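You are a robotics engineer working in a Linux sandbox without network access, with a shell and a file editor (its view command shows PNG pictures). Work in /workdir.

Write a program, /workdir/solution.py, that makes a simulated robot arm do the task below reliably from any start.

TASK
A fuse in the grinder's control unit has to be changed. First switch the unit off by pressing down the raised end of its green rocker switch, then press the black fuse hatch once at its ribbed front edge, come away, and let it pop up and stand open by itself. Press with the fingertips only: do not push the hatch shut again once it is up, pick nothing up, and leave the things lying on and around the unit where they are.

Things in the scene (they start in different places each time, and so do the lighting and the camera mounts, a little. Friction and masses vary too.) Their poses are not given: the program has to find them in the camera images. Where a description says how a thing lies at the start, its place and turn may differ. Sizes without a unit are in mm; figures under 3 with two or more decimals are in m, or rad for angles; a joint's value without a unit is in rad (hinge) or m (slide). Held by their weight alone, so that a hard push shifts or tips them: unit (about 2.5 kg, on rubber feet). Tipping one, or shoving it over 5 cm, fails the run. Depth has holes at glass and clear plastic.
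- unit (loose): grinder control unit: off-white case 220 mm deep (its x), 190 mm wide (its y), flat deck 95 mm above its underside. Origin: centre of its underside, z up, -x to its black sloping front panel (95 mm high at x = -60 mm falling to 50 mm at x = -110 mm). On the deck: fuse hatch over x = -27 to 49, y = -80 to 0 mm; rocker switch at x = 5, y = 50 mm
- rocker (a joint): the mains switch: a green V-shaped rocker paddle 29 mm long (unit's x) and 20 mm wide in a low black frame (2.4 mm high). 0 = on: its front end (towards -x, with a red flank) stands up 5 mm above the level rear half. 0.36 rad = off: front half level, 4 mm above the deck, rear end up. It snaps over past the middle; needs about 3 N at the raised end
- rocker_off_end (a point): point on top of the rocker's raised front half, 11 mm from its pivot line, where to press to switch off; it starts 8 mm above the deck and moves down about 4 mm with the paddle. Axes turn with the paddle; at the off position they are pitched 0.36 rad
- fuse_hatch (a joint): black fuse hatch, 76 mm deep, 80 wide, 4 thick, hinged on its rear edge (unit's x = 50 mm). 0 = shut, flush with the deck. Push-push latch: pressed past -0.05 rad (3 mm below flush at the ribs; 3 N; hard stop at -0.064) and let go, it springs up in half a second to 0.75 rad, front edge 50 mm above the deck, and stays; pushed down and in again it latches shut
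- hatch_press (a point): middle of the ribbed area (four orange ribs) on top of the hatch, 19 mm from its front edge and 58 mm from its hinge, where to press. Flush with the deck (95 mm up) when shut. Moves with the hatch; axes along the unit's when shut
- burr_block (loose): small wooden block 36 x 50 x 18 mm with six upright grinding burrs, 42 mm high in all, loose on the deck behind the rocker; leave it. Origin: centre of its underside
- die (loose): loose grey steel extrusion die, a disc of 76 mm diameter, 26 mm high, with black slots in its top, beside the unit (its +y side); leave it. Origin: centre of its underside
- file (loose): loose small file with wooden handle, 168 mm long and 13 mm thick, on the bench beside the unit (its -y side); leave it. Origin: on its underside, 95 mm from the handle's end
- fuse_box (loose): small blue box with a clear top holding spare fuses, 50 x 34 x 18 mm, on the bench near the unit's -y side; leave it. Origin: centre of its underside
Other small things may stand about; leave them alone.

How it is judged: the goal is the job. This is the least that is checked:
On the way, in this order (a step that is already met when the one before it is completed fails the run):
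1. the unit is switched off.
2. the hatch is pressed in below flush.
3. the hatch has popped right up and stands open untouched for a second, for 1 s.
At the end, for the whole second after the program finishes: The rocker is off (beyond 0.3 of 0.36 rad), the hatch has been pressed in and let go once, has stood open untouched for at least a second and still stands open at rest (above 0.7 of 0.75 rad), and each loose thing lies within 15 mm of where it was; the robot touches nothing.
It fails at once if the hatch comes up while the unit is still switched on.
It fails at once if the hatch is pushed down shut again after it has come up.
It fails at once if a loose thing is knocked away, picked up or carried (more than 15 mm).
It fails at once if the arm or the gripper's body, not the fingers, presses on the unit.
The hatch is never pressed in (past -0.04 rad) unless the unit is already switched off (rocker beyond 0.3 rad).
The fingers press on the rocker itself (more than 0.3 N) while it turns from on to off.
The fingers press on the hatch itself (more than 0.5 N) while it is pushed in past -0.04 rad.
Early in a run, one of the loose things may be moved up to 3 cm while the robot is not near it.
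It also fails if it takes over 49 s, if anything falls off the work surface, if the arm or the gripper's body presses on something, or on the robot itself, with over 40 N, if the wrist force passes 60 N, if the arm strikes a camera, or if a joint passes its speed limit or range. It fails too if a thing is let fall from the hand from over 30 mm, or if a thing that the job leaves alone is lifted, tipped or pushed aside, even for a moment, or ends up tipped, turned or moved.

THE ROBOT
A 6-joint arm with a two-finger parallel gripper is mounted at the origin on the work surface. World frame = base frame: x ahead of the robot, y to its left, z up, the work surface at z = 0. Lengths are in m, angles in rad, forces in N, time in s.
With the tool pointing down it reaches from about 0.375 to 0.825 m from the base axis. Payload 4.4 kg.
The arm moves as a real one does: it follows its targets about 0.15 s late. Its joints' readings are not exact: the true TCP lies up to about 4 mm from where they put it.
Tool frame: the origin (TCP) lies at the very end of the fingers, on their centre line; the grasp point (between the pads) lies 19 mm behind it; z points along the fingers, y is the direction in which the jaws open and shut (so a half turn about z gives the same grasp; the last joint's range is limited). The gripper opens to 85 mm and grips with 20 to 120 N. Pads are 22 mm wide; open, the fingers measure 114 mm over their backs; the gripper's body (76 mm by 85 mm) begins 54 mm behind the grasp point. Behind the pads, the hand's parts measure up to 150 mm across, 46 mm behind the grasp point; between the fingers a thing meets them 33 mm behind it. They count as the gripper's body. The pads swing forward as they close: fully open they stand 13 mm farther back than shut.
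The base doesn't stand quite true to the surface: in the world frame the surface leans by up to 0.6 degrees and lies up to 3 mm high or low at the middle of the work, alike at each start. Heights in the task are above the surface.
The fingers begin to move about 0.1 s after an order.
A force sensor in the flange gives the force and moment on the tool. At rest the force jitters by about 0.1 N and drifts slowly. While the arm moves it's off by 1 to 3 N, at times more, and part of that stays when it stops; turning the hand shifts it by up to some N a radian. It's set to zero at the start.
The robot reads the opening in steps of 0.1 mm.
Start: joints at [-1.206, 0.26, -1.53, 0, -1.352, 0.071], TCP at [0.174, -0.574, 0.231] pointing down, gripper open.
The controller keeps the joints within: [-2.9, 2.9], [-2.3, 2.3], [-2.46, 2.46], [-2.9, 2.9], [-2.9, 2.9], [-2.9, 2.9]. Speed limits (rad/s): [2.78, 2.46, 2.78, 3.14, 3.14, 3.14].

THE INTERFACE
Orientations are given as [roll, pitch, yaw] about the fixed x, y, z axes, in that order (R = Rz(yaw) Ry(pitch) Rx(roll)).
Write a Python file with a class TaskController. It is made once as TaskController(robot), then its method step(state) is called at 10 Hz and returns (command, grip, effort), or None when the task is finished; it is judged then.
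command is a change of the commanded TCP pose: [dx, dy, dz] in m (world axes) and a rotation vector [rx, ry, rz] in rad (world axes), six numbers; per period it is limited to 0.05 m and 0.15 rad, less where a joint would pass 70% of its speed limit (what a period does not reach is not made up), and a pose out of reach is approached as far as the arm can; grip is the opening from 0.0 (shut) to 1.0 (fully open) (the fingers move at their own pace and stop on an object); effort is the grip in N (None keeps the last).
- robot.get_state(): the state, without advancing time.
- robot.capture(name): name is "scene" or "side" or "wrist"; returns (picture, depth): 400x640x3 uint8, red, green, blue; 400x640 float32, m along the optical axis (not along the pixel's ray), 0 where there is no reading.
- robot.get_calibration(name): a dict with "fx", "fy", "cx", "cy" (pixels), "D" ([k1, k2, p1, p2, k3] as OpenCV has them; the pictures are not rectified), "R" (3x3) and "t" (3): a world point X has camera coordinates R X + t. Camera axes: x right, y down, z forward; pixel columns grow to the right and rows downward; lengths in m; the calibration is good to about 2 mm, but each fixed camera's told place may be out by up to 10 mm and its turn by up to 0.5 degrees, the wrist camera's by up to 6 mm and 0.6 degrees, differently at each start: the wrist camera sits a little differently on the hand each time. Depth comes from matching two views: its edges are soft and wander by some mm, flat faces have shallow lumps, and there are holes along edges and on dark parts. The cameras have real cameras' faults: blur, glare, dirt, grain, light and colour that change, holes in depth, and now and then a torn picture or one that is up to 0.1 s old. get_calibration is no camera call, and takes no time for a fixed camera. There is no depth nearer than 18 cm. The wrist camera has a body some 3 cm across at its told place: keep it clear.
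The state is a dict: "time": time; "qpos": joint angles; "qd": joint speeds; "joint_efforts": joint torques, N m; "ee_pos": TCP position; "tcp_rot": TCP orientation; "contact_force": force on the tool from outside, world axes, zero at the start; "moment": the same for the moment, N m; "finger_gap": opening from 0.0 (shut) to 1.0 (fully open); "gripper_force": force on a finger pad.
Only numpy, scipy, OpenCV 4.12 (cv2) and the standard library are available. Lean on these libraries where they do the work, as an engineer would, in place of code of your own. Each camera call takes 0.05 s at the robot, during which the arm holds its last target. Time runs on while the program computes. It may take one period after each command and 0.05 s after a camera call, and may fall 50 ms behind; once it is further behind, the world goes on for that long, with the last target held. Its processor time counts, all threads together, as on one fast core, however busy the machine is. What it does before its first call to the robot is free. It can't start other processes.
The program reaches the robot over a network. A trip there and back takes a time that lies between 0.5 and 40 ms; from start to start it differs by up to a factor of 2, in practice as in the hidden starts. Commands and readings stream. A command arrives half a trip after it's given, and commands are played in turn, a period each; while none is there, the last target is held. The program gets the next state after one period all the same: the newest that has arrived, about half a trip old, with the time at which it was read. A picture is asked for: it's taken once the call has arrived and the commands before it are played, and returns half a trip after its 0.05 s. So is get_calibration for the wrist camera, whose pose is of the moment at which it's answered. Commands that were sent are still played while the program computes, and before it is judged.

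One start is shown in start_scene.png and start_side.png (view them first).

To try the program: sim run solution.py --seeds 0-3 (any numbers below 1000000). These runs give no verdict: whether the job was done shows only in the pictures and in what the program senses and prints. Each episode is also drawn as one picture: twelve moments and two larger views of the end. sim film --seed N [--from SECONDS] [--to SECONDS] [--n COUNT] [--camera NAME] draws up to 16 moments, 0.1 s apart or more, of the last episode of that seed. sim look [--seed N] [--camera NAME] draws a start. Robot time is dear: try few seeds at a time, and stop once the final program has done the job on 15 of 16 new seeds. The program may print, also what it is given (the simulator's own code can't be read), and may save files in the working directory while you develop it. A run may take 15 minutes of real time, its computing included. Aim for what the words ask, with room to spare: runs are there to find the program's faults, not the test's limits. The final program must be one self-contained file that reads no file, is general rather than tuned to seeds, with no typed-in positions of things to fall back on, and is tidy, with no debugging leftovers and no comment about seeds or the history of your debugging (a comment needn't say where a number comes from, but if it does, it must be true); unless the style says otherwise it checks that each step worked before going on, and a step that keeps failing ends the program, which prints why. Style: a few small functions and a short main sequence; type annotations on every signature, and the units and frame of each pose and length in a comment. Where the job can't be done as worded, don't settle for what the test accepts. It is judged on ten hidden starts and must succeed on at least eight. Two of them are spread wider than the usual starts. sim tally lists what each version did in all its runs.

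View /workdir/start_scene.png

View /workdir/start_side.png

```bash
cd /workdir; ls -la; sim --help; sim run --help; sim look --help; sim film --help; python3 -V; nproc
```

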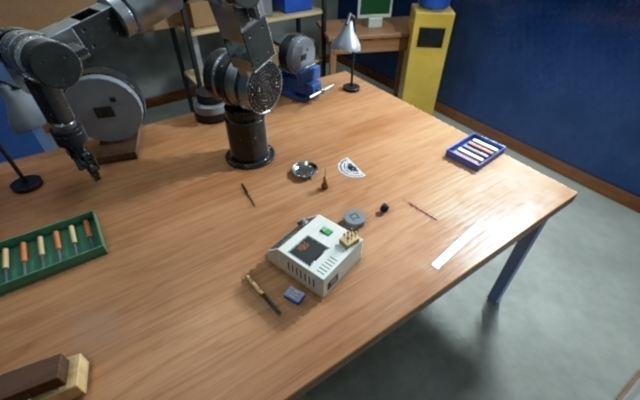

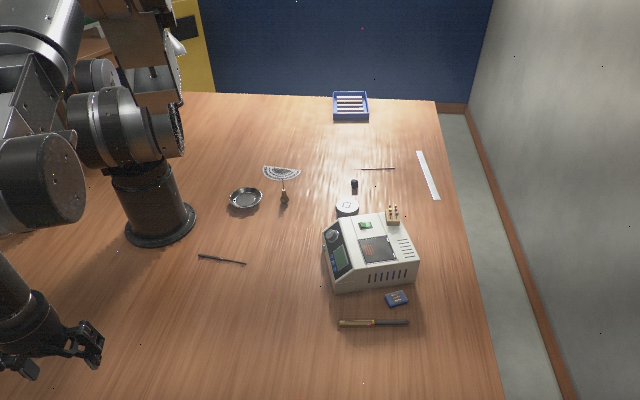

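```text
total 680
drwxr-xr-x  3 agent agent   4096 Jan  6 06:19 .
drwxr-xr-x 23 root  root    4096 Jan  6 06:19 ..
drwxr-xr-x  2 agent agent   4096 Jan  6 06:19 pics
-rw-r--r--  1 agent agent 316890 Jan  1  1970 start_scene.png
-rw-r--r--  1 agent agent 362819 Jan  1  1970 start_side.png
usage: sim [-h] {run,look,film,tally} ...

positional arguments:
  {run,look,film,tally}

options:
  -h, --help            show this help message and exit
usage: sim run [-h] [--seeds SEEDS] [--film] program

positional arguments:
  program

options:
  -h, --help     show this help message and exit
  --seeds SEEDS
  --film
usage: sim look [-h] [--seed SEED] [--camera CAMERA]

options:
  -h, --help       show this help message and exit
  --seed SEED
  --camera CAMERA
usage: sim film [-h] [--seed SEED] [--from START] [--to STOP] [--n N]
                [--camera CAMERA]

options:
  -h, --help       show this help message and exit
  --seed SEED
  --from START
  --to STOP
  --n N
  --camera CAMERA
Python 3.13.15
4
```

```bash
cd /workdir; for s in 1 2 3; do sim look --seed $s; done; sim look --seed 1 --camera wrist; ls pics; sim tally
cat > probe0.py <<'E'
import numpy as np, pickle, time
class TaskController:
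    def __init__(s, robot):
        s.r=robot
        d={}
        for n in ("scene","side","wrist"):
            d[n]=(robot.capture(n),robot.get_calibration(n))
            print(n,d[n][1])
        d['state']=robot.get_state(); print(d['state'])
        pickle.dump(d,open(f'/workdir/data/s_{time.time():.3f}.pkl','wb'))
    def step(s,st): return None
E
mkdir -p data; sim run probe0.py --seeds 0-5; ls data
```

```text
picture: /workdir/pics/look_1.png
picture: /workdir/pics/look_2.png
picture: /workdir/pics/look_3.png
picture: /workdir/pics/look_4.png
look_1.png
look_2.png
look_3.png
look_4.png
no runs yet
seed 0: ran (1.53 s)
  peaks (forces smoothed over 0.04 s; joint_speed as a share of its limit): {'wrist_N': 0.05, 'joint_speed': 0.0}
  printed:
    scene {'fx': 356.4222222222222, 'fy': 356.4222222222222, 'cx': 319.5, 'cy': 199.5, 'D': array([-0.05,  0.06,  0.  ,  0.  ,  0.  ]), 'R': array([[ 0.57416335,  0.81873995,  0.00116005],
           [ 0.55306135, -0.38680359, -0.73790658],
           [-0.60370489,  0.4243205 , -0.67490186]]), 't': array([-0.32884131, -0.19238486,  1.57737794])}
    side {'fx': 384.2166666666667, 'fy': 384.0944444444445, 'cx': 321.66666666666663, 'cy': 199.23888888888888, 'D': array([ 7.630e-03, -4.988e-02, -9.000e-05, -4.700e-04,  3.309e-02]), 'R': array([[ 0.99130025,  0.13144307,  0.00682113],
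           [ 0.09172121, -0.65270459, -0.75203986],
           [-0.09439825,  0.74612294, -0.65908234]]), 't': array([-0.51337733,  0.04180127,  1.2133765 ])}
    wrist {'fx': 392.94, 'fy': 392.35, 'cx': 317.83, 'cy': 203.05, 'D': array([-0.05118,  0.06242,  0.00037,  0.00159, -0.02186]), 'R': array([[-0.95712918, -0.28965906,  0.00116771],
           [-0.27689531,  0.91612224,  0.28991209],
           [-0.08504543,  0.27715999, -0.95705257]]), 't': array([0.0201178 , 0.53451752, 0.55203875])}
    {'time': 0.225, 'qpos': array([-1.20580237e+00,  2.60513868e-01, -1.53044573e+00,  7.47423625e-05,
           -1.35169898e+00,  7.13006466e-02]), 'qd': array([ 0.00146186,  0.00067047, -0.00029926,  0.00068617,  0.00073805,
           -0.00014382]), 'joint_efforts': array([ 7.75190670e-02, -7.71548093e+01,  3.58786937e+01, -1.30072376e+00,
            2.29441466e-02, -4.63859660e-02]), 'ee_pos': array([ 0.1736458 , -0.57398527,  0.23071835]), 'tcp_rot': array([ 3.14158958e+00,  1.06841341e-03, -1.27701930e+00]), 'contact_force': array([ 0.32238409,  0.05620796, -0.21961969]), 'moment': array([ 0.00094799, -0.0038245 , -0.00036263]), 'gripper_force': 0.0, 'finger_gap': 1.000526932084309}
seed 1: ran (1.51 s)
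  peaks (forces smoothed over 0.04 s; joint_speed as a share of its limit): {'wrist_N': 0.05, 'joint_speed': 0.0}
  printed:
    scene {'fx': 356.4222222222222, 'fy': 356.4222222222222, 'cx': 319.5, 'cy': 199.5, 'D': array([-0.05,  0.06,  0.  ,  0.  ,  0.  ]), 'R': array([[ 0.58934335,  0.80785429,  0.0067723 ],
           [ 0.53199761, -0.38176532, -0.75580009],
           [-0.60799092,  0.4490286 , -0.6547674 ]]), 't': array([-0.34403007, -0.18929947,  1.56034603])}
    side {'fx': 384.2166666666667, 'fy': 384.0944444444445, 'cx': 321.66666666666663, 'cy': 199.23888888888888, 'D': array([ 7.630e-03, -4.988e-02, -9.000e-05, -4.700e-04,  3.309e-02]), 'R': array([[ 0.99412531,  0.1062975 , -0.02038893],
           [ 0.05620156, -0.6679517 , -0.74207945],
           [-0.09250002,  0.73657407, -0.67000178]]), 't': array([-0.51361911,  0.06350458,  1.21315687])}
    wrist {'fx': 392.94, 'fy': 392.35, 'cx': 317.83, 'cy': 203.05, 'D': array([-0.05118,  0.06242,  0.00037,  0.00159, -0.02186]), 'R': array([[-0.95712917, -0.2896591 ,  0.00116788],
           [-0.27689528,  0.91612221,  0.28991223],
           [-0.08504564,  0.27716007, -0.95705253]]), 't': array([0.02011744, 0.53451582, 0.55204501])}
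    {'time': 0.2, 'qpos': array([-1.20580092e+00,  2.60512716e-01, -1.53044751e+00,  7.73232841e-05,
           -1.35169974e+00,  7.12983182e-02]), 'qd': array([ 5.77988417e-04,  1.80077364e-03, -6.84677079e-04, -1.45409245e-03,
           -7.27697019e-05,  1.91245950e-03]), 'joint_efforts': array([-5.86615319e-02, -7.68435539e+01,  3.59304396e+01, -1.35634557e+00,
           -1.70719285e-02, -1.40696197e-02]), 'ee_pos': array([ 0.17364712, -0.57398373,  0.23071799]), 'tcp_rot': array([ 3.14159199e+00,  1.06997491e-03, -1.27701609e+00]), 'contact_force': array([-0.12800887, -0.1187069 , -0.27669953]), 'moment': array([0.002122  , 0.00222878, 0.00432561]), 'gripper_force': 0.0, 'finger_gap': 1.000526932084309}
seed 2: ran (1.52 s)
  peaks (forces smoothed over 0.04 s; joint_speed as a share of its limit): {'wrist_N': 0.05, 'joint_speed': 0.0}
  printed:
    scene {'fx': 356.4222222222222, 'fy': 356.4222222222222, 'cx': 319.5, 'cy': 199.5, 'D': array([-0.05,  0.06,  0.  ,  0.  ,  0.  ]), 'R': array([[ 0.57055708,  0.82106903, -0.01761433],
           [ 0.54688721, -0.39585539, -0.73770786],
           [-0.61268181,  0.41127139, -0.67489025]]), 't': array([-0.32416203, -0.20880113,  1.57735958])}
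    side {'fx': 384.2166666666667, 'fy': 384.0944444444445, 'cx': 321.66666666666663, 'cy': 199.23888888888888, 'D': array([ 7.630e-03, -4.988e-02, -9.000e-05, -4.700e-04,  3.309e-02]), 'R': array([[ 0.99247753,  0.12132405,  0.01639586],
           [ 0.09541694, -0.68263754, -0.72450093],
           [-0.07670695,  0.72061534, -0.68907879]]), 't': array([-0.5303664 ,  0.03354286,  1.21741017])}
    wrist {'fx': 392.94, 'fy': 392.35, 'cx': 317.83, 'cy': 203.05, 'D': array([-0.05118,  0.06242,  0.00037,  0.00159, -0.02186]), 'R': array([[-0.95712926, -0.28965879,  0.00116766],
           [-0.27689503,  0.91612221,  0.28991248],
           [-0.08504542,  0.2771604 , -0.95705245]]), 't': array([0.02010522, 0.53450375, 0.55205557])}
    {'time': 0.2083, 'qpos': array([-1.20580083e+00,  2.60515932e-01, -1.53044549e+00,  7.51490985e-05,
           -1.35170183e+00,  7.13012587e-02]), 'qd': array([ 0.00248978, -0.00016874,  0.00012549, -0.00088712,  0.00141146,
            0.00127078]), 'joint_efforts': array([ 8.86457188e-02, -7.69369089e+01,  3.59492829e+01, -1.35035522e+00,
           -7.18463304e-02, -4.42608540e-03]), 'ee_pos': array([ 0.1736464 , -0.57398386,  0.23071721]), 'tcp_rot': array([ 3.14158964e+00,  1.07310464e-03, -1.27701846e+00]), 'contact_force': array([-0.01459992, -0.04169644, -0.01901572]), 'moment': array([0.00351907, 0.00056593, 0.00056257]), 'gripper_force': 0.0, 'finger_gap': 1.000526932084309}
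seed 3: ran (1.5 s)
  peaks (forces smoothed over 0.04 s; joint_speed as a share of its limit): {'wrist_N': 0.05, 'joint_speed': 0.0}
  printed:
    scene {'fx': 356.4222222222222, 'fy': 356.4222222222222, 'cx': 319.5, 'cy': 199.5, 'D': array([-0.05,  0.06,  0.  ,  0.  ,  0.  ]), 'R': array([[ 0.57036543,  0.82134869, -0.00834262],
           [ 0.5520406 , -0.39083231, -0.73654686],
           [-0.60822237,  0.4154954 , -0.67633507]]), 't': array([-0.32052884, -0.21878682,  1.58245697])}
    side {'fx': 384.2166666666667, 'fy': 384.0944444444445, 'cx': 321.66666666666663, 'cy': 199.23888888888888, 'D': array([ 7.630e-03, -4.988e-02, -9.000e-05, -4.700e-04,  3.309e-02]), 'R': array([[ 0.99213156,  0.12477626,  0.01028831],
           [ 0.09136319, -0.66536391, -0.7409073 ],
           [-0.08560217,  0.73601749, -0.67152849]]), 't': array([-0.50528229,  0.04452786,  1.18955823])}
    wrist {'fx': 392.94, 'fy': 392.35, 'cx': 317.83, 'cy': 203.05, 'D': array([-0.05118,  0.06242,  0.00037,  0.00159, -0.02186]), 'R': array([[-0.95712918, -0.28965906,  0.00116773],
           [-0.27689528,  0.91612216,  0.28991238],
           [-0.08504553,  0.27716026, -0.95705248]]), 't': array([0.0201134, 0.5345134, 0.5520411])}
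    {'time': 0.1917, 'qpos': array([-1.20579956e+00,  2.60512232e-01, -1.53044516e+00,  7.57124415e-05,
           -1.35169915e+00,  7.13012165e-02]), 'qd': array([ 1.86159629e-05,  6.60822314e-04,  7.91258699e-04,  4.13138744e-04,
           -6.02624956e-06,  4.76838227e-04]), 'joint_efforts': array([ 1.51984110e-01, -7.66563753e+01,  3.58989309e+01, -1.25726126e+00,
           -1.19465059e-02, -4.19677074e-02]), 'ee_pos': array([ 0.17364787, -0.57398501,  0.23071955]), 'tcp_rot': array([ 3.14159066e+00,  1.06645195e-03, -1.27701727e+00]), 'contact_force': array([ 0.52775353,  0.05405213, -0.13383483]), 'moment': array([0.00355823, 0.00198787, 0.00209584]), 'gripper_force': 0.0, 'finger_gap': 1.000526932084309}
seed 4: ran (1.52 s)
  peaks (forces smoothed over 0.04 s; joint_speed as a share of its limit): {'wrist_N': 0.05, 'joint_speed': 0.0}
  printed:
    scene {'fx': 356.4222222222222, 'fy': 356.4222222222222, 'cx': 319.5, 'cy': 199.5, 'D': array([-0.05,  0.06,  0.  ,  0.  ,  0.  ]), 'R': array([[ 0.56559965,  0.8245775 , -0.01299886],
           [ 0.5368978 , -0.3801453 , -0.75314693],
           [-0.62596947,  0.41900059, -0.6577239 ]]), 't': array([-0.326764  , -0.16662355,  1.57985452])}
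    side {'fx': 384.2166666666667, 'fy': 384.0944444444445, 'cx': 321.66666666666663, 'cy': 199.23888888888888, 'D': array([ 7.630e-03, -4.988e-02, -9.000e-05, -4.700e-04,  3.309e-02]), 'R': array([[ 0.98459024,  0.17486884,  0.00171981],
           [ 0.11731344, -0.6531703 , -0.74806826],
           [-0.1296905 ,  0.73674246, -0.66361957]]), 't': array([-0.48209195,  0.03326402,  1.26371245])}
    wrist {'fx': 392.94, 'fy': 392.35, 'cx': 317.83, 'cy': 203.05, 'D': array([-0.05118,  0.06242,  0.00037,  0.00159, -0.02186]), 'R': array([[-0.95712916, -0.28965912,  0.00116795],
           [-0.2768953 ,  0.91612227,  0.28991203],
           [-0.08504565,  0.27715986, -0.95705258]]), 't': array([0.02012173, 0.5345192 , 0.5520455 ])}
    {'time': 0.2167, 'qpos': array([-1.20579778e+00,  2.60512762e-01, -1.53044562e+00,  7.55497204e-05,
           -1.35169781e+00,  7.12999899e-02]), 'qd': array([-2.71260492e-04, -5.92058562e-05, -4.75836323e-04,  2.01967545e-04,
           -8.59115346e-04,  2.20541876e-03]), 'joint_efforts': array([ 8.02968807e-02, -7.69895076e+01,  3.60180225e+01, -1.36240570e+00,
           -2.45118678e-03, -1.90507767e-02]), 'ee_pos': array([ 0.17364891, -0.57398492,  0.23071901]), 'tcp_rot': array([ 3.14159053e+00,  1.06609395e-03, -1.27701423e+00]), 'contact_force': array([-0.00374119,  0.10017872,  0.31002694]), 'moment': array([ 0.0036691 , -0.00566028,  0.00105851]), 'gripper_force': 0.0, 'finger_gap': 1.000526932084309}
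seed 5: ran (1.51 s)
  peaks (forces smoothed over 0.04 s; joint_speed as a share of its limit): {'wrist_N': 0.05, 'joint_speed': 0.0}
  printed:
    scene {'fx': 356.4222222222222, 'fy': 356.4222222222222, 'cx': 319.5, 'cy': 199.5, 'D': array([-0.05,  0.06,  0.  ,  0.  ,  0.  ]), 'R': array([[ 0.57178735,  0.8203422 ,  0.0098945 ],
           [ 0.55360193, -0.37690961, -0.74260625],
           [-0.60546191,  0.43009047, -0.66965518]]), 't': array([-0.32975084, -0.20396259,  1.57616521])}
    side {'fx': 384.2166666666667, 'fy': 384.0944444444445, 'cx': 321.66666666666663, 'cy': 199.23888888888888, 'D': array([ 7.630e-03, -4.988e-02, -9.000e-05, -4.700e-04,  3.309e-02]), 'R': array([[ 0.99448942,  0.10375481, -0.01502465],
           [ 0.05729301, -0.65789452, -0.75092763],
           [-0.08779699,  0.74592877, -0.66021357]]), 't': array([-0.5008391 ,  0.08277562,  1.21545999])}
    wrist {'fx': 392.94, 'fy': 392.35, 'cx': 317.83, 'cy': 203.05, 'D': array([-0.05118,  0.06242,  0.00037,  0.00159, -0.02186]), 'R': array([[-0.95712917, -0.2896591 ,  0.00116788],
           [-0.27689528,  0.91612221,  0.28991223],
           [-0.08504564,  0.27716007, -0.95705253]]), 't': array([0.02010472, 0.5345047 , 0.55205094])}
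    {'time': 0.2, 'qpos': array([-1.20580063e+00,  2.60512482e-01, -1.53044553e+00,  7.54482725e-05,
           -1.35169942e+00,  7.12961579e-02]), 'qd': array([ 0.00046723, -0.00072232, -0.0008985 ,  0.00090427, -0.00030311,
           -0.00236435]), 'joint_efforts': array([-1.64013287e-02, -7.68829433e+01,  3.59102594e+01, -1.25599195e+00,
           -1.08784812e-01,  2.03552447e-02]), 'ee_pos': array([ 0.17364706, -0.57398496,  0.23071924]), 'tcp_rot': array([ 3.14159035e+00,  1.06731045e-03, -1.27701323e+00]), 'contact_force': array([-0.12340447, -0.14363321,  0.19370574]), 'moment': array([0.00218118, 0.00145814, 0.00399758]), 'gripper_force': 0.0, 'finger_gap': 1.000526932084309}
6 run
s_1799216429.137.pkl
s_1799216429.537.pkl
s_1799216429.666.pkl
s_1799216433.418.pkl
s_1799216441.676.pkl
s_1799216441.785.pkl
```

```bash
cd /workdir; cat > v.py <<'E'
import pickle,glob,cv2,numpy as np
fs=sorted(glob.glob('data/s_*'))
rows=[]
for f in fs:
    d=pickle.load(open(f,'rb'))
    rows.append(np.hstack([d[n][0][0][...,::-1] for n in('scene','side')]))
cv2.imwrite('a.png',np.vstack([np.hstack(rows[0:1]),rows[1],rows[2]]))
cv2.imwrite('b.png',np.vstack(rows[3:]))
d=pickle.load(open(fs[0],'rb'))
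o=[]
for n in('scene','side','wrist'):
    (im,z),c=d[n]
    v,u=np.mgrid[:400,:640]
    K=np.array([[c['fx'],0,c['cx']],[0,c['fy'],c['cy']],[0,0,1]])
    p=cv2.undistortPoints(np.stack([u,v],-1).reshape(-1,1,2).astype(float),K,c['D']).reshape(400,640,2)
    P=(np.dstack([p,np.ones((400,640))])*z[...,None]-c['t'])@c['R']
    h=cv2.applyColorMap(np.clip((P[...,2]+.02)/.17*255,0,255).astype('uint8'),cv2.COLORMAP_JET);h[z==0]=0
    o.append(np.hstack([im[...,::-1],h]))
cv2.imwrite('c.png',np.vstack(o))
E
python3 v.py
```

View /workdir/a.png

View /workdir/b.png

View /workdir/c.png

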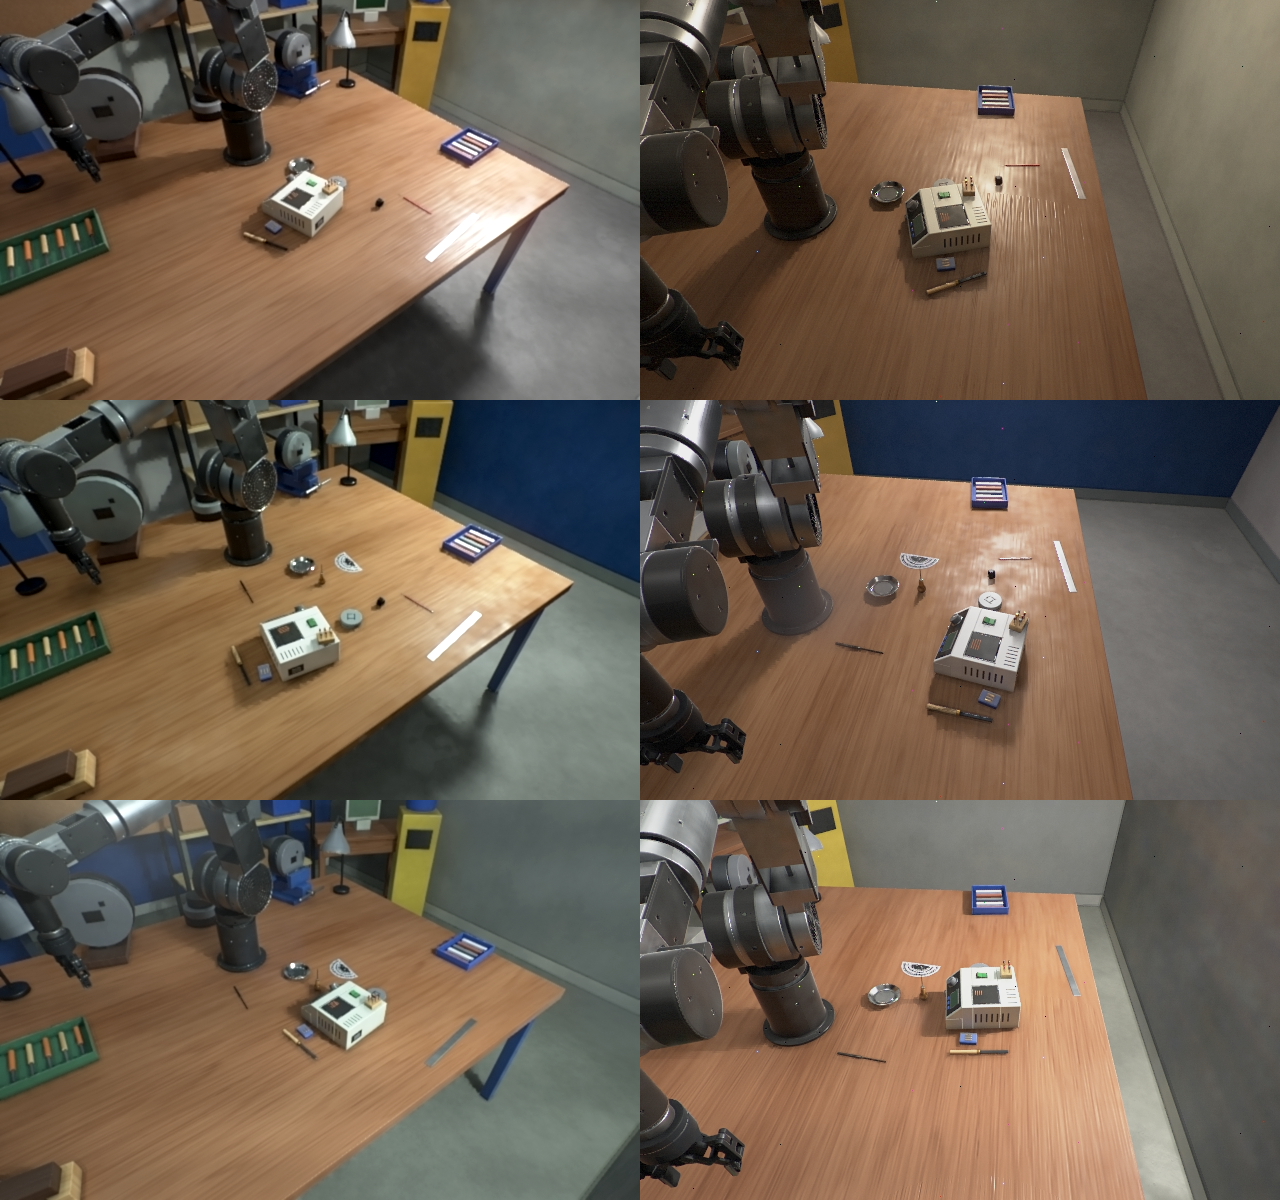

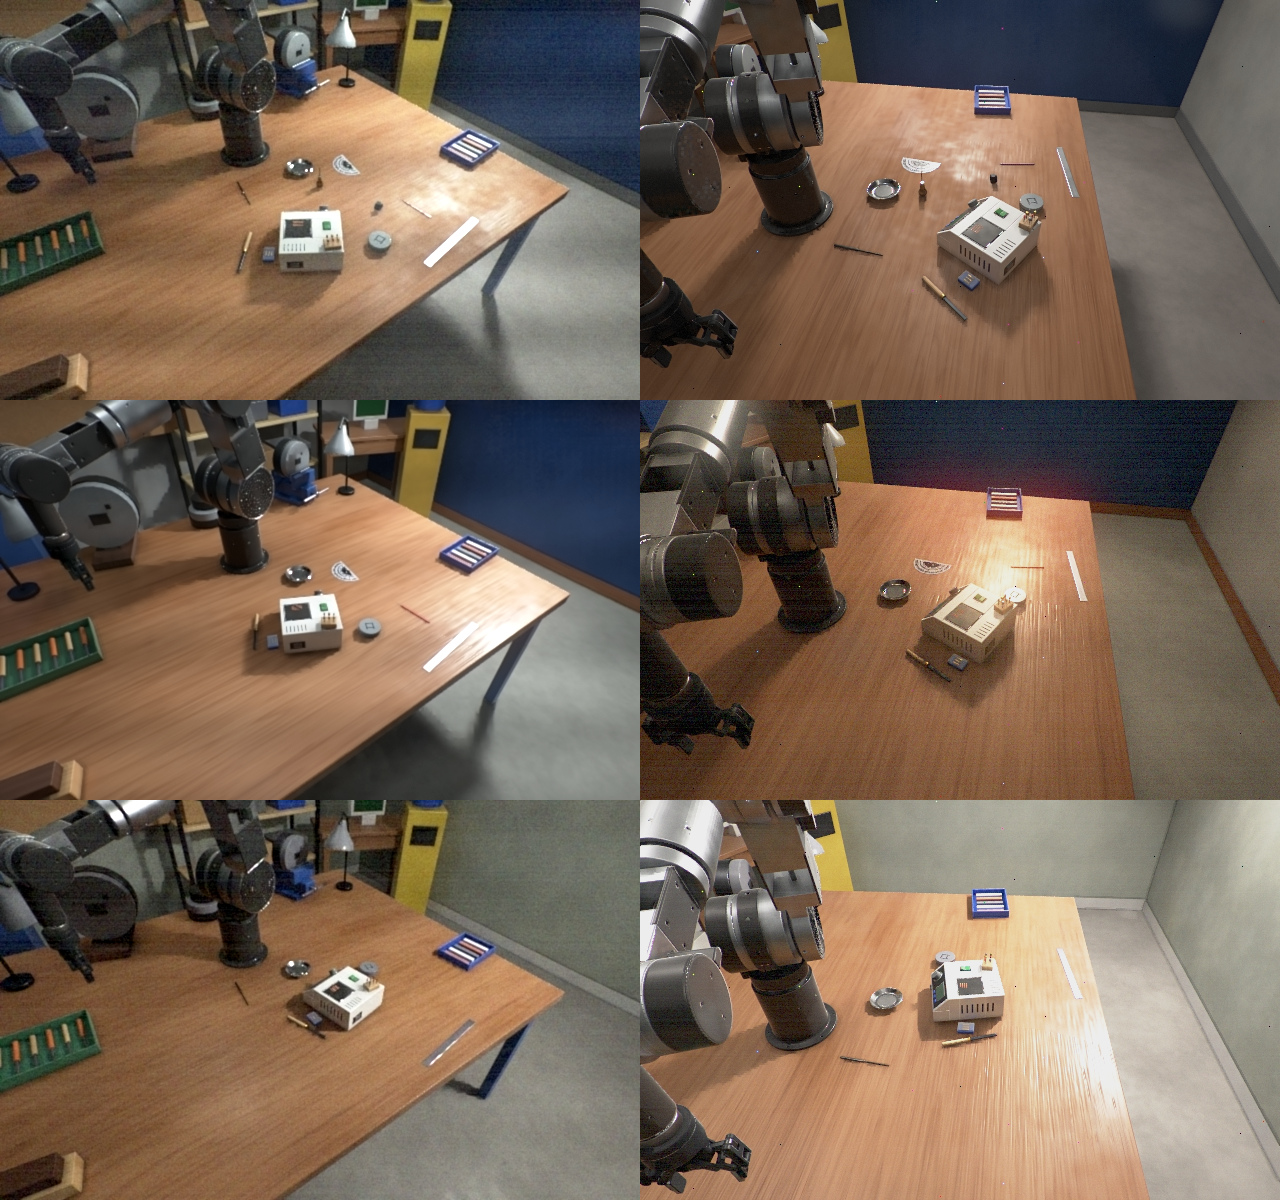

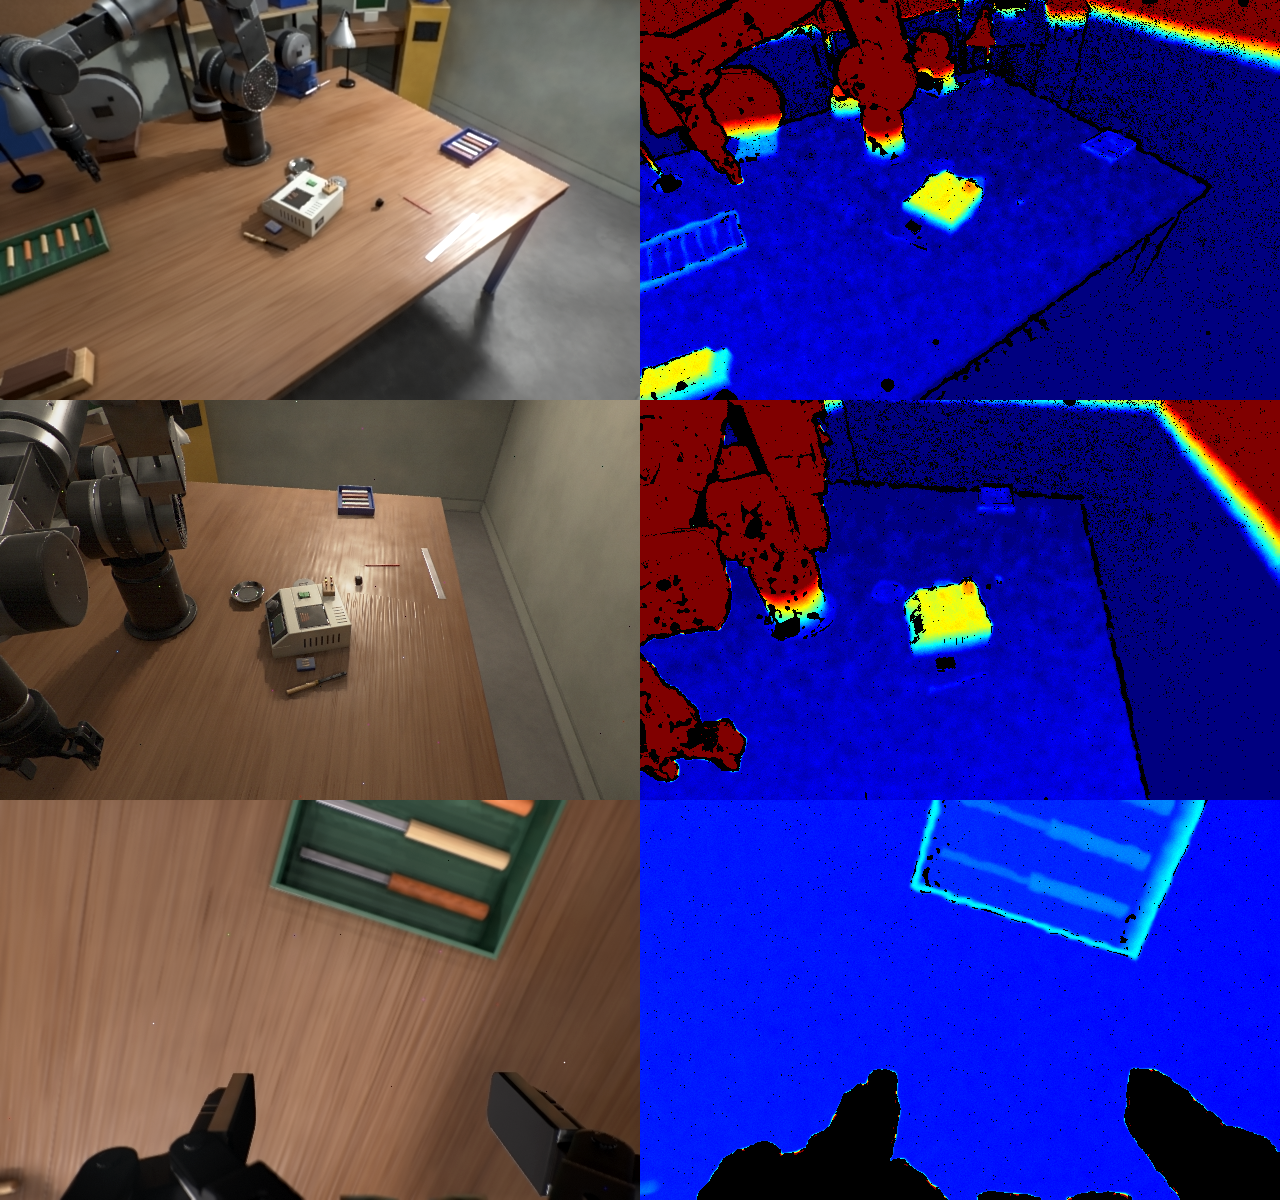

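```bash
cd /workdir; cat > v2.py <<'E'
import pickle,glob,cv2,numpy as np
def cloud(z,c):
    v,u=np.mgrid[:400,:640]
    K=np.array([[c['fx'],0,c['cx']],[0,c['fy'],c['cy']],[0,0,1]])
    p=cv2.undistortPoints(np.stack([u,v],-1).reshape(-1,1,2).astype(float),K,c['D']).reshape(400,640,2)
    return (np.dstack([p,np.ones((400,640))])*z[...,None]-c['t'])@c['R']
def ortho(im,c,ctr,z,half,res):
    n=int(2*half/res); g=(np.arange(n)-(n-1)/2)*res
    X,Y=np.meshgrid(g,g)
    P=np.dstack([X+ctr[0],Y+ctr[1],X*0+z]).reshape(-1,3)
    K=np.array([[c['fx'],0,c['cx']],[0,c['fy'],c['cy']],[0,0,1]])
    uv=cv2.projectPoints(P,cv2.Rodrigues(c['R'])[0],c['t'],K,c['D'])[0].reshape(n,n,2).astype('f4')
    return cv2.remap(im,uv,None,cv2.INTER_LINEAR)
if __name__=='__main__':
  rows=[]
  for f in sorted(glob.glob('data/s_*')):
    d=pickle.load(open(f,'rb')); r=[]
    for n in('scene','side'):
        (im,z),c=d[n]; P=cloud(z,c); rad=np.hypot(P[...,0],P[...,1])
        m=(z>0)&(abs(P[...,2]-.095)<.015)&(rad>.25)&(rad<.95)&(P[...,0]>0)
        k,l,s,_=cv2.connectedComponentsWithStats(m.astype('u1'))
        out=[]
        for i in np.argsort(-s[1:,4])[:3]+1:
            p=P[l==i]; rc=cv2.minAreaRect(p[:,:2].astype('f4')); out.append((s[i,4],np.round(rc[0],3),np.round(rc[1],3),round(rc[2]),round(np.median(p[:,2]),4)))
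        print(n,out)
        o=[o for o in out if o[1][1]>-.4][0]
        r.append(ortho(im,c,o[1],o[4],.15,.0015)[::-1,:,::-1])
    rows.append(np.vstack(r))
  cv2.imwrite('a.png',np.hstack(rows))
E
python3 v2.py
```

View /workdir/a.png

```text
scene [(np.int32(1701), array([0.47 , 0.007]), array([0.182, 0.196]), 23, np.float64(0.0849)), (np.int32(2), array([ 0.005, -0.572]), array([0.005, 0.   ]), -101, np.float64(0.0983)), (np.int32(1), array([ 0.009, -0.566]), array([0., 0.]), 0, np.float64(0.11))]
side [(np.int32(2571), array([0.476, 0.009]), array([0.179, 0.199]), 20, np.float64(0.0849)), (np.int32(19), array([0.363, 0.016]), array([0.013, 0.021]), 54, np.float64(0.0811)), (np.int32(2), array([0.417, 0.047]), array([0.004, 0.   ]), 100, np.float64(0.0802))]
scene [(np.int32(2561), array([ 0.604, -0.103]), array([0.194, 0.202]), 79, np.float64(0.0922)), (np.int32(1), array([ 0.689, -0.047]), array([0., 0.]), 0, np.float64(0.1099))]
side [(np.int32(3434), array([ 0.619, -0.101]), array([0.2  , 0.183]), 81, np.float64(0.0881)), (np.int32(25), array([ 0.52 , -0.039]), array([0.021, 0.016]), 40, np.float64(0.0834)), (np.int32(5), array([ 0.7  , -0.027]), array([0.019, 0.006]), 85, np.float64(0.1022))]
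scene [(np.int32(1952), array([0.578, 0.113]), array([0.197, 0.2  ]), 10, np.float64(0.0892))]
side [(np.int32(2118), array([0.584, 0.114]), array([0.177, 0.205]), 7, np.float64(0.0868)), (np.int32(2), array([0.636, 0.193]), array([0.004, 0.   ]), -147, np.float64(0.1068)), (np.int32(1), array([0.476, 0.141]), array([0., 0.]), 0, np.float64(0.0815))]
scene [(np.int32(2354), array([ 0.602, -0.055]), array([0.193, 0.224]), 58, np.float64(0.1053))]
side [(np.int32(3357), array([ 0.61 , -0.056]), array([0.208, 0.205]), 61, np.float64(0.0894)), (np.int32(2), array([ 0.045, -0.413]), array([0.017, 0.   ]), 147, np.float64(0.0962)), (np.int32(1), array([ 0.011, -0.525]), array([0., 0.]), 0, np.float64(0.1078))]
scene [(np.int32(1896), array([0.514, 0.002]), array([0.193, 0.225]), 63, np.float64(0.1048))]
side [(np.int32(2727), array([0.521, 0.001]), array([0.201, 0.2  ]), 63, np.float64(0.0926)), (np.int32(3), array([0.626, 0.051]), array([0.003, 0.012]), 2, np.float64(0.0974)), (np.int32(2), array([0.605, 0.052]), array([0.005, 0.   ]), 126, np.float64(0.1071))]
scene [(np.int32(1795), array([0.513, 0.16 ]), array([0.201, 0.206]), 12, np.float64(0.0926)), (np.int32(2), array([0.542, 0.26 ]), array([0.011, 0.   ]), 136, np.float64(0.1047)), (np.int32(2), array([0.558, 0.259]), array([0.013, 0.   ]), 135, np.float64(0.1062))]
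side [(np.int32(2172), array([0.504, 0.167]), array([0.209, 0.213]), 11, np.float64(0.099)), (np.int32(1), array([0.002, 0.255]), array([0., 0.]), 0, np.float64(0.1098)), (np.int32(1), array([0.561, 0.253]), array([0., 0.]), 0, np.float64(0.11))]
```

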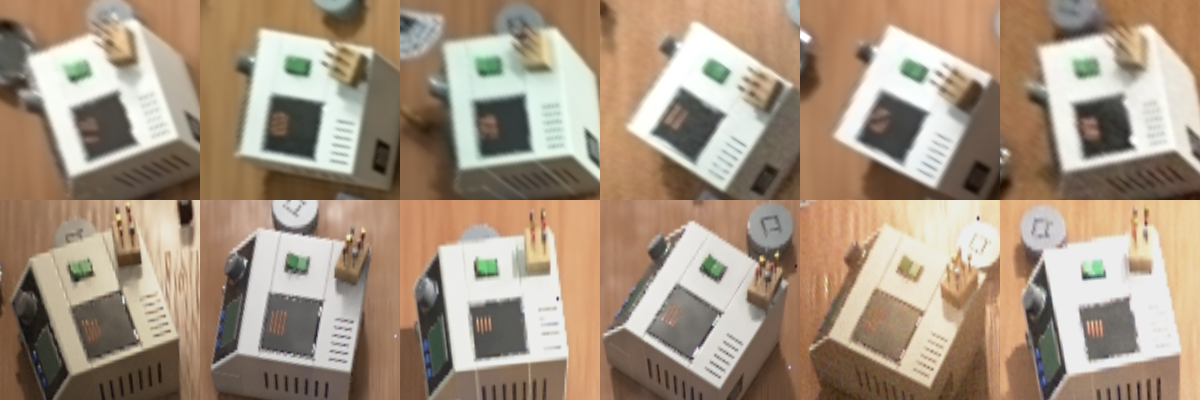

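```bash
cd /workdir; cat > base.py <<'E'
from __future__ import annotations
from typing import Any, Generator, NamedTuple
import cv2
import numpy as np
from scipy.spatial.transform import Rotation

DECK_HEIGHT = 0.095
DECK = (-0.060, 0.110, -0.095, 0.095)
HATCH = (-0.027, 0.049, -0.080, 0.0)
ROCKER = (-0.0095, 0.0195, 0.040, 0.060)
PERIOD=0.1
class Failure(Exception): pass
class Pose(NamedTuple):
    xy: np.ndarray
    z: float
    yaw: float
    def point(self, x, y, h=0.0):
        return np.array([*(self.xy + rot2(self.yaw) @ [x, y]), self.z + h])
def rot2(a): return np.array([[np.cos(a), -np.sin(a)], [np.sin(a), np.cos(a)]])
class View:
    def __init__(self, picture, depth, cal):
        self.picture=picture
        self.K = np.array([[cal["fx"], 0, cal["cx"]], [0, cal["fy"], cal["cy"]], [0, 0, 1]])
        self.D, self.R, self.t = (np.asarray(cal[k], float) for k in "DRt")
        self.depth=depth[::2,::2]
        v,u=np.mgrid[:depth.shape[0]:2,:depth.shape[1]:2]
        rays=cv2.undistortPoints(np.dstack([u,v]).reshape(-1,1,2).astype(float),self.K,self.D).reshape(*u.shape,2)
        self.cloud=(np.dstack([rays,np.ones(u.shape)])*self.depth[...,None]-self.t)@self.R
    def rectify(self, pose, size, res):
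        A=np.array([[*(rot2(pose.yaw)[:,0]*res),0],[*(rot2(pose.yaw)[:,1]*res),0],pose.point(*[-(size-1)/2*res]*2)]).T
        H=self.R@A; H[:,2]+=self.t
        mx,my=cv2.initUndistortRectifyMap(self.K,self.D,np.linalg.inv(H),np.eye(3),(size,size),cv2.CV_32FC1)
        return cv2.remap(self.picture,mx,my,cv2.INTER_LINEAR)
def find_deck(view):
    P=view.cloud; r=np.hypot(P[...,0],P[...,1])
    m=(view.depth>0)&(abs(P[...,2]-DECK_HEIGHT)<.022)&(r>.25)&(r<.95)
    n,l,s,_=cv2.connectedComponentsWithStats(m.astype('u1'))
    for i in np.argsort(-s[1:,4])[:4]+1:
        p=P[l==i]; c,sz,a=cv2.minAreaRect(p[:,:2].astype('f4'))
        if min(sz)>.13 and max(sz)<.28: return Pose(np.array(c),float(np.median(p[:,2])),0.)
def template(size,res):
    g=(np.arange(size)-(size-1)/2)*res
    def box(b,grow=0.):
        return np.outer(np.clip(np.minimum(g-b[2]+grow,b[3]+grow-g)/res+.5,0,1),np.clip(np.minimum(g-b[0]+grow,b[1]+grow-g)/res+.5,0,1)).astype('f4')
    return 1-box(HATCH)-.8*box(ROCKER,.002), np.maximum.reduce([box(HATCH,.011),box(ROCKER,.014),box((-.05,.02,-.09,.09))])
def match(view,deck):
    res=.003; T,M=template(64,res); best=(-1,None)
    for yaw in np.radians(np.arange(-180,180,6)):
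        pose=deck._replace(yaw=yaw)
        im=view.rectify(pose,96,res)[...,0].astype('f4')
        sc=np.nan_to_num(cv2.matchTemplate(im,T,cv2.TM_CCOEFF_NORMED,mask=(M>.5).astype('u1')),posinf=0)
        _,s,_,loc=cv2.minMaxLoc(sc)
        if s>best[0]: best=(s,pose._replace(xy=pose.point(*(np.array(loc)-16)*res)[:2]))
    return best
def down(yaw): return Rotation.from_euler('xyz',[np.pi,0,yaw])
E
cat > probe1.py <<E
$(cat base.py)
import pickle,time
class TaskController:
    def __init__(s,robot):
        s.r=robot; s.g=s.run(); s.log=[]; s.v=[]; s.grip=0.
    def step(s,st):
        s.st=st; s.log.append(st)
        c=next(s.g,None)
        if c is None:
            pickle.dump((s.v,s.log),open(f'/workdir/data/w_{time.time():.3f}.pkl','wb')); return None
        return c,s.grip,20.
    def look(s,n):
        a=(*s.r.capture(n),s.r.get_calibration(n)); s.v.append((n,a,s.st)); return View(*a)
    def move(s,p,yaw):
        d=np.r_[p-s.st['ee_pos'],(down(yaw)*Rotation.from_euler('xyz',s.st['tcp_rot']).inv()).as_rotvec()]
        n=int(np.ceil(max(np.linalg.norm(d[:3])/.025,np.linalg.norm(d[3:])/.085,4)))
        for w in np.diff((1-np.cos(np.linspace(0,np.pi,n+1)))/2): yield d*w
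        for i in range(6): yield np.zeros(6)
        print('t',s.st['time'],'err',np.round((s.st['ee_pos']-p)*1e3,2),s.st['tcp_rot'].round(4),round(yaw,4),s.st['contact_force'].round(2),s.st['qpos'].round(2))
    def run(s):
        v=s.look('scene'); sc,u=match(v,find_deck(v)); print(sc,u,s.st['time'])
        for dy in (-1.2,0,1.2,0):
            yield from s.move(u.point(.01,-.01,.12),u.yaw+dy)
            s.look('wrist')
        yield from s.move(u.point(-.012,.05,.06),u.yaw); s.look('wrist')
        yield from s.move(u.point(-.07,.05,.06),u.yaw); s.look('wrist')
        yield from s.move(u.point(-.012,.05,.035),u.yaw); s.look('wrist');s.look('side')
E
cat > t.py <<'E'
from base import *
import glob,pickle,time
for f in sorted(glob.glob('data/s_*')):
    d=pickle.load(open(f,'rb'))
    for n in('scene','side'):
        t=time.process_time(); v=View(*d[n][0],d[n][1]); print(n,match(v,find_deck(v)),time.process_time()-t)
E
python3 t.py && sim run probe1.py --seeds 0-2
```

```text
scene (0.9380571246147156, Pose(xy=array([0.45304487, 0.00155999]), z=0.08445238053713026, yaw=np.float64(0.3141592653589793))) 1.3273076709999998
side (0.8677529692649841, Pose(xy=array([0.45756753, 0.00286089]), z=0.08431954016761034, yaw=np.float64(0.3141592653589793))) 1.406138414
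scene (0.9149104356765747, Pose(xy=array([ 0.59090178, -0.10116828]), z=0.09201245754077361, yaw=np.float64(-0.20943951023931956))) 1.4088733919999998
side (0.8553964495658875, Pose(xy=array([ 0.60056538, -0.09812326]), z=0.08781879250961104, yaw=np.float64(-0.20943951023931956))) 1.4339515499999997
scene (0.9232537150382996, Pose(xy=array([0.56551196, 0.11228601]), z=0.0890546275879082, yaw=np.float64(0.10471975511965978))) 1.3624930550000007
side (0.9338276982307434, Pose(xy=array([0.56508143, 0.10906456]), z=0.08623723107408718, yaw=np.float64(0.10471975511965978))) 1.4966801939999996
scene (0.9263148903846741, Pose(xy=array([ 0.59539047, -0.05291858]), z=0.10531005630273066, yaw=np.float64(-0.5235987755982988))) 1.6004457389999995
side (0.7993950843811035, Pose(xy=array([ 0.59873073, -0.05180505]), z=0.08930503555160205, yaw=np.float64(-0.5235987755982988))) 1.4212438719999998
scene (0.9377369284629822, Pose(xy=array([0.50980303, 0.0029009 ]), z=0.10504272284692578, yaw=np.float64(-0.4188790204786391))) 1.4240790829999987
side (0.815744161605835, Pose(xy=array([5.07934414e-01, 4.66312554e-04]), z=0.09228278129928026, yaw=np.float64(-0.5235987755982988))) 1.3956805780000003
scene (0.9341891407966614, Pose(xy=array([0.49879766, 0.15600506]), z=0.09249264529835989, yaw=np.float64(0.20943951023931956))) 1.402347145000002
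side (0.927194356918335, Pose(xy=array([0.4972214, 0.1599801]), z=0.09876283736713823, yaw=np.float64(0.20943951023931956))) 1.167174911
seed 0: ran (15.37 s, 0.62 s of it while the program computed)
  peaks (forces smoothed over 0.04 s; joint_speed as a share of its limit): {'wrist_N': 1.81, 'joint_speed': 0.39}
  printed:
    0.9263148903846741 Pose(xy=array([ 0.59539047, -0.05291858]), z=0.10531005630273066, yaw=np.float64(-0.5235987755982988)) 0.0
    t 3.9833 err [-0.04 -0.44  0.94] [-3.1409e+00  2.0000e-04 -1.7248e+00] -1.7236 [ 1.49 -0.77  0.06] [-0.04  0.27 -1.53  0.   -1.34  1.68]
    t 6.1833 err [0.3  0.41 0.52] [ 3.1404e+00 -5.0000e-04 -5.2210e-01] -0.5236 [-3.71 -0.62 -0.14] [-0.04  0.27 -1.53 -0.   -1.34  0.48]
    t 8.3833 err [-0.54  0.21 -1.33] [3.1414e+00 1.7000e-03 6.7860e-01] 0.6764 [-6.13 -5.53  0.37] [-0.04  0.27 -1.53 -0.   -1.34 -0.72]
    t 10.5833 err [-0.19 -0.44 -1.44] [-3.1412  0.     -0.5267] -0.5236 [-3.41 -0.59 -0.11] [-0.04  0.27 -1.53  0.   -1.34  0.49]
    t 11.6833 err [0.11 0.65 0.9 ] [ 3.1416e+00 -7.0000e-04 -5.2260e-01] -0.5236 [-3.51 -0.96  0.52] [ 0.07  0.33 -1.57 -0.   -1.24  0.59]
    t 12.7833 err [-0.44 -1.75 -1.42] [ 3.139e+00  1.600e-03 -5.255e-01] -0.5236 [-3.67 -0.35  0.16] [ 0.12  0.21 -1.72 -0.   -1.21  0.65]
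    t 13.8833 err [1.42 1.19 5.5 ] [-3.1376 -0.0079 -0.5207] -0.5236 [-3.69 -0.52 -0.33] [ 0.07  0.35 -1.6  -0.   -1.19  0.59]
seed 1: ran (15.56 s, 0.46 s of it while the program computed)
  peaks (forces smoothed over 0.04 s; joint_speed as a share of its limit): {'wrist_N': 1.89, 'joint_speed': 0.39}
  printed:
    0.9232537150382996 Pose(xy=array([0.56551196, 0.11228601]), z=0.0890546275879082, yaw=np.float64(0.10471975511965978)) 0.0
    t 4.3167 err [ 0.   -0.52  0.48] [-3.1414e+00 -2.0000e-04 -1.0964e+00] -1.0953 [ 0.44  0.54 -0.1 ] [ 0.25  0.24 -1.6  -0.   -1.3   1.35]
    t 6.4917 err [ 0.09 -0.24  0.67] [ 3.1404e+00 -6.0000e-04  1.0580e-01] 0.1047 [ 0.46  4.16 -0.32] [ 0.25  0.24 -1.6  -0.   -1.3   0.15]
    t 8.675 err [-0.42  0.25 -0.87] [-3.1396e+00  7.0000e-04  1.3051e+00] 1.3047 [-2.41  5.93  0.06] [ 0.25  0.24 -1.6   0.   -1.3  -1.05]
    t 10.8583 err [-0.02  0.95 -0.97] [-3.1414e+00  8.0000e-04  1.0480e-01] 0.1047 [1.43 4.13 0.09] [ 0.25  0.24 -1.6   0.   -1.3   0.15]
    t 11.9417 err [1.13 0.37 2.01] [ 3.1412 -0.0033  0.1054] 0.1047 [ 0.89  3.99 -0.05] [ 0.36  0.25 -1.7  -0.   -1.18  0.26]
    t 13.025 err [-2.23 -2.49 -3.91] [3.1381 0.0074 0.1034] 0.1047 [1.04 4.26 0.43] [ 0.39  0.11 -1.87 -0.   -1.16  0.28]
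    t 14.1 err [3.14 2.16 7.63] [-3.1377 -0.0132  0.1056] 0.1047 [ 0.56  4.45 -0.04] [ 0.36  0.27 -1.73  0.   -1.13  0.26]
seed 2: ran (15.02 s, 0.5 s of it while the program computed)
  peaks (forces smoothed over 0.04 s; joint_speed as a share of its limit): {'wrist_N': 1.74, 'joint_speed': 0.39}
  printed:
    0.9149104356765747 Pose(xy=array([ 0.59090178, -0.10116828]), z=0.09201245754077361, yaw=np.float64(-0.20943951023931956)) 0.0
    t 3.7583 err [-0.04 -0.55  0.45] [-3.1413 -0.     -1.4108] -1.4094 [-0.52 -0.36  0.23] [-0.12  0.3  -1.52  0.   -1.32  1.29]
    t 5.9417 err [0.35 0.02 0.81] [ 3.1404e+00 -9.0000e-04 -2.0790e-01] -0.2094 [-0.6   1.25  0.15] [-0.12  0.3  -1.52 -0.   -1.32  0.09]
    t 8.125 err [0.41 0.34 0.81] [3.1404e+00 8.0000e-04 9.9220e-01] 0.9906 [-1.12  1.54 -0.15] [-0.12  0.3  -1.52 -0.   -1.32 -1.11]
    t 10.3167 err [-0.73  0.2  -2.21] [-3.1388e+00  1.0000e-04 -2.1130e-01] -0.2094 [ 0.28  1.21 -0.69] [-0.12  0.3  -1.53  0.   -1.32  0.09]
    t 11.4 err [-1.12 -0.47  0.25] [-3.1414e+00  3.0000e-04 -2.1080e-01] -0.2094 [0.05 0.81 0.32] [-0.01  0.3  -1.65  0.   -1.2   0.2 ]
    t 12.4833 err [ 2.58  0.11 -0.05] [ 3.1409e+00 -8.0000e-04 -2.0850e-01] -0.2094 [0.22 0.85 0.16] [ 0.01  0.16 -1.81 -0.   -1.17  0.22]
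    t 13.5667 err [-1.15  0.24  3.64] [-3.1414 -0.0051 -0.2085] -0.2094 [-0.7   1.53 -0.36] [-0.01  0.31 -1.67 -0.   -1.15  0.2 ]
seed 0 drawn, picture: /workdir/pics/film_9_0.png
seed 1 drawn, picture: /workdir/pics/film_9_1.png
seed 2 drawn, picture: /workdir/pics/film_9_2.png
3 run
```

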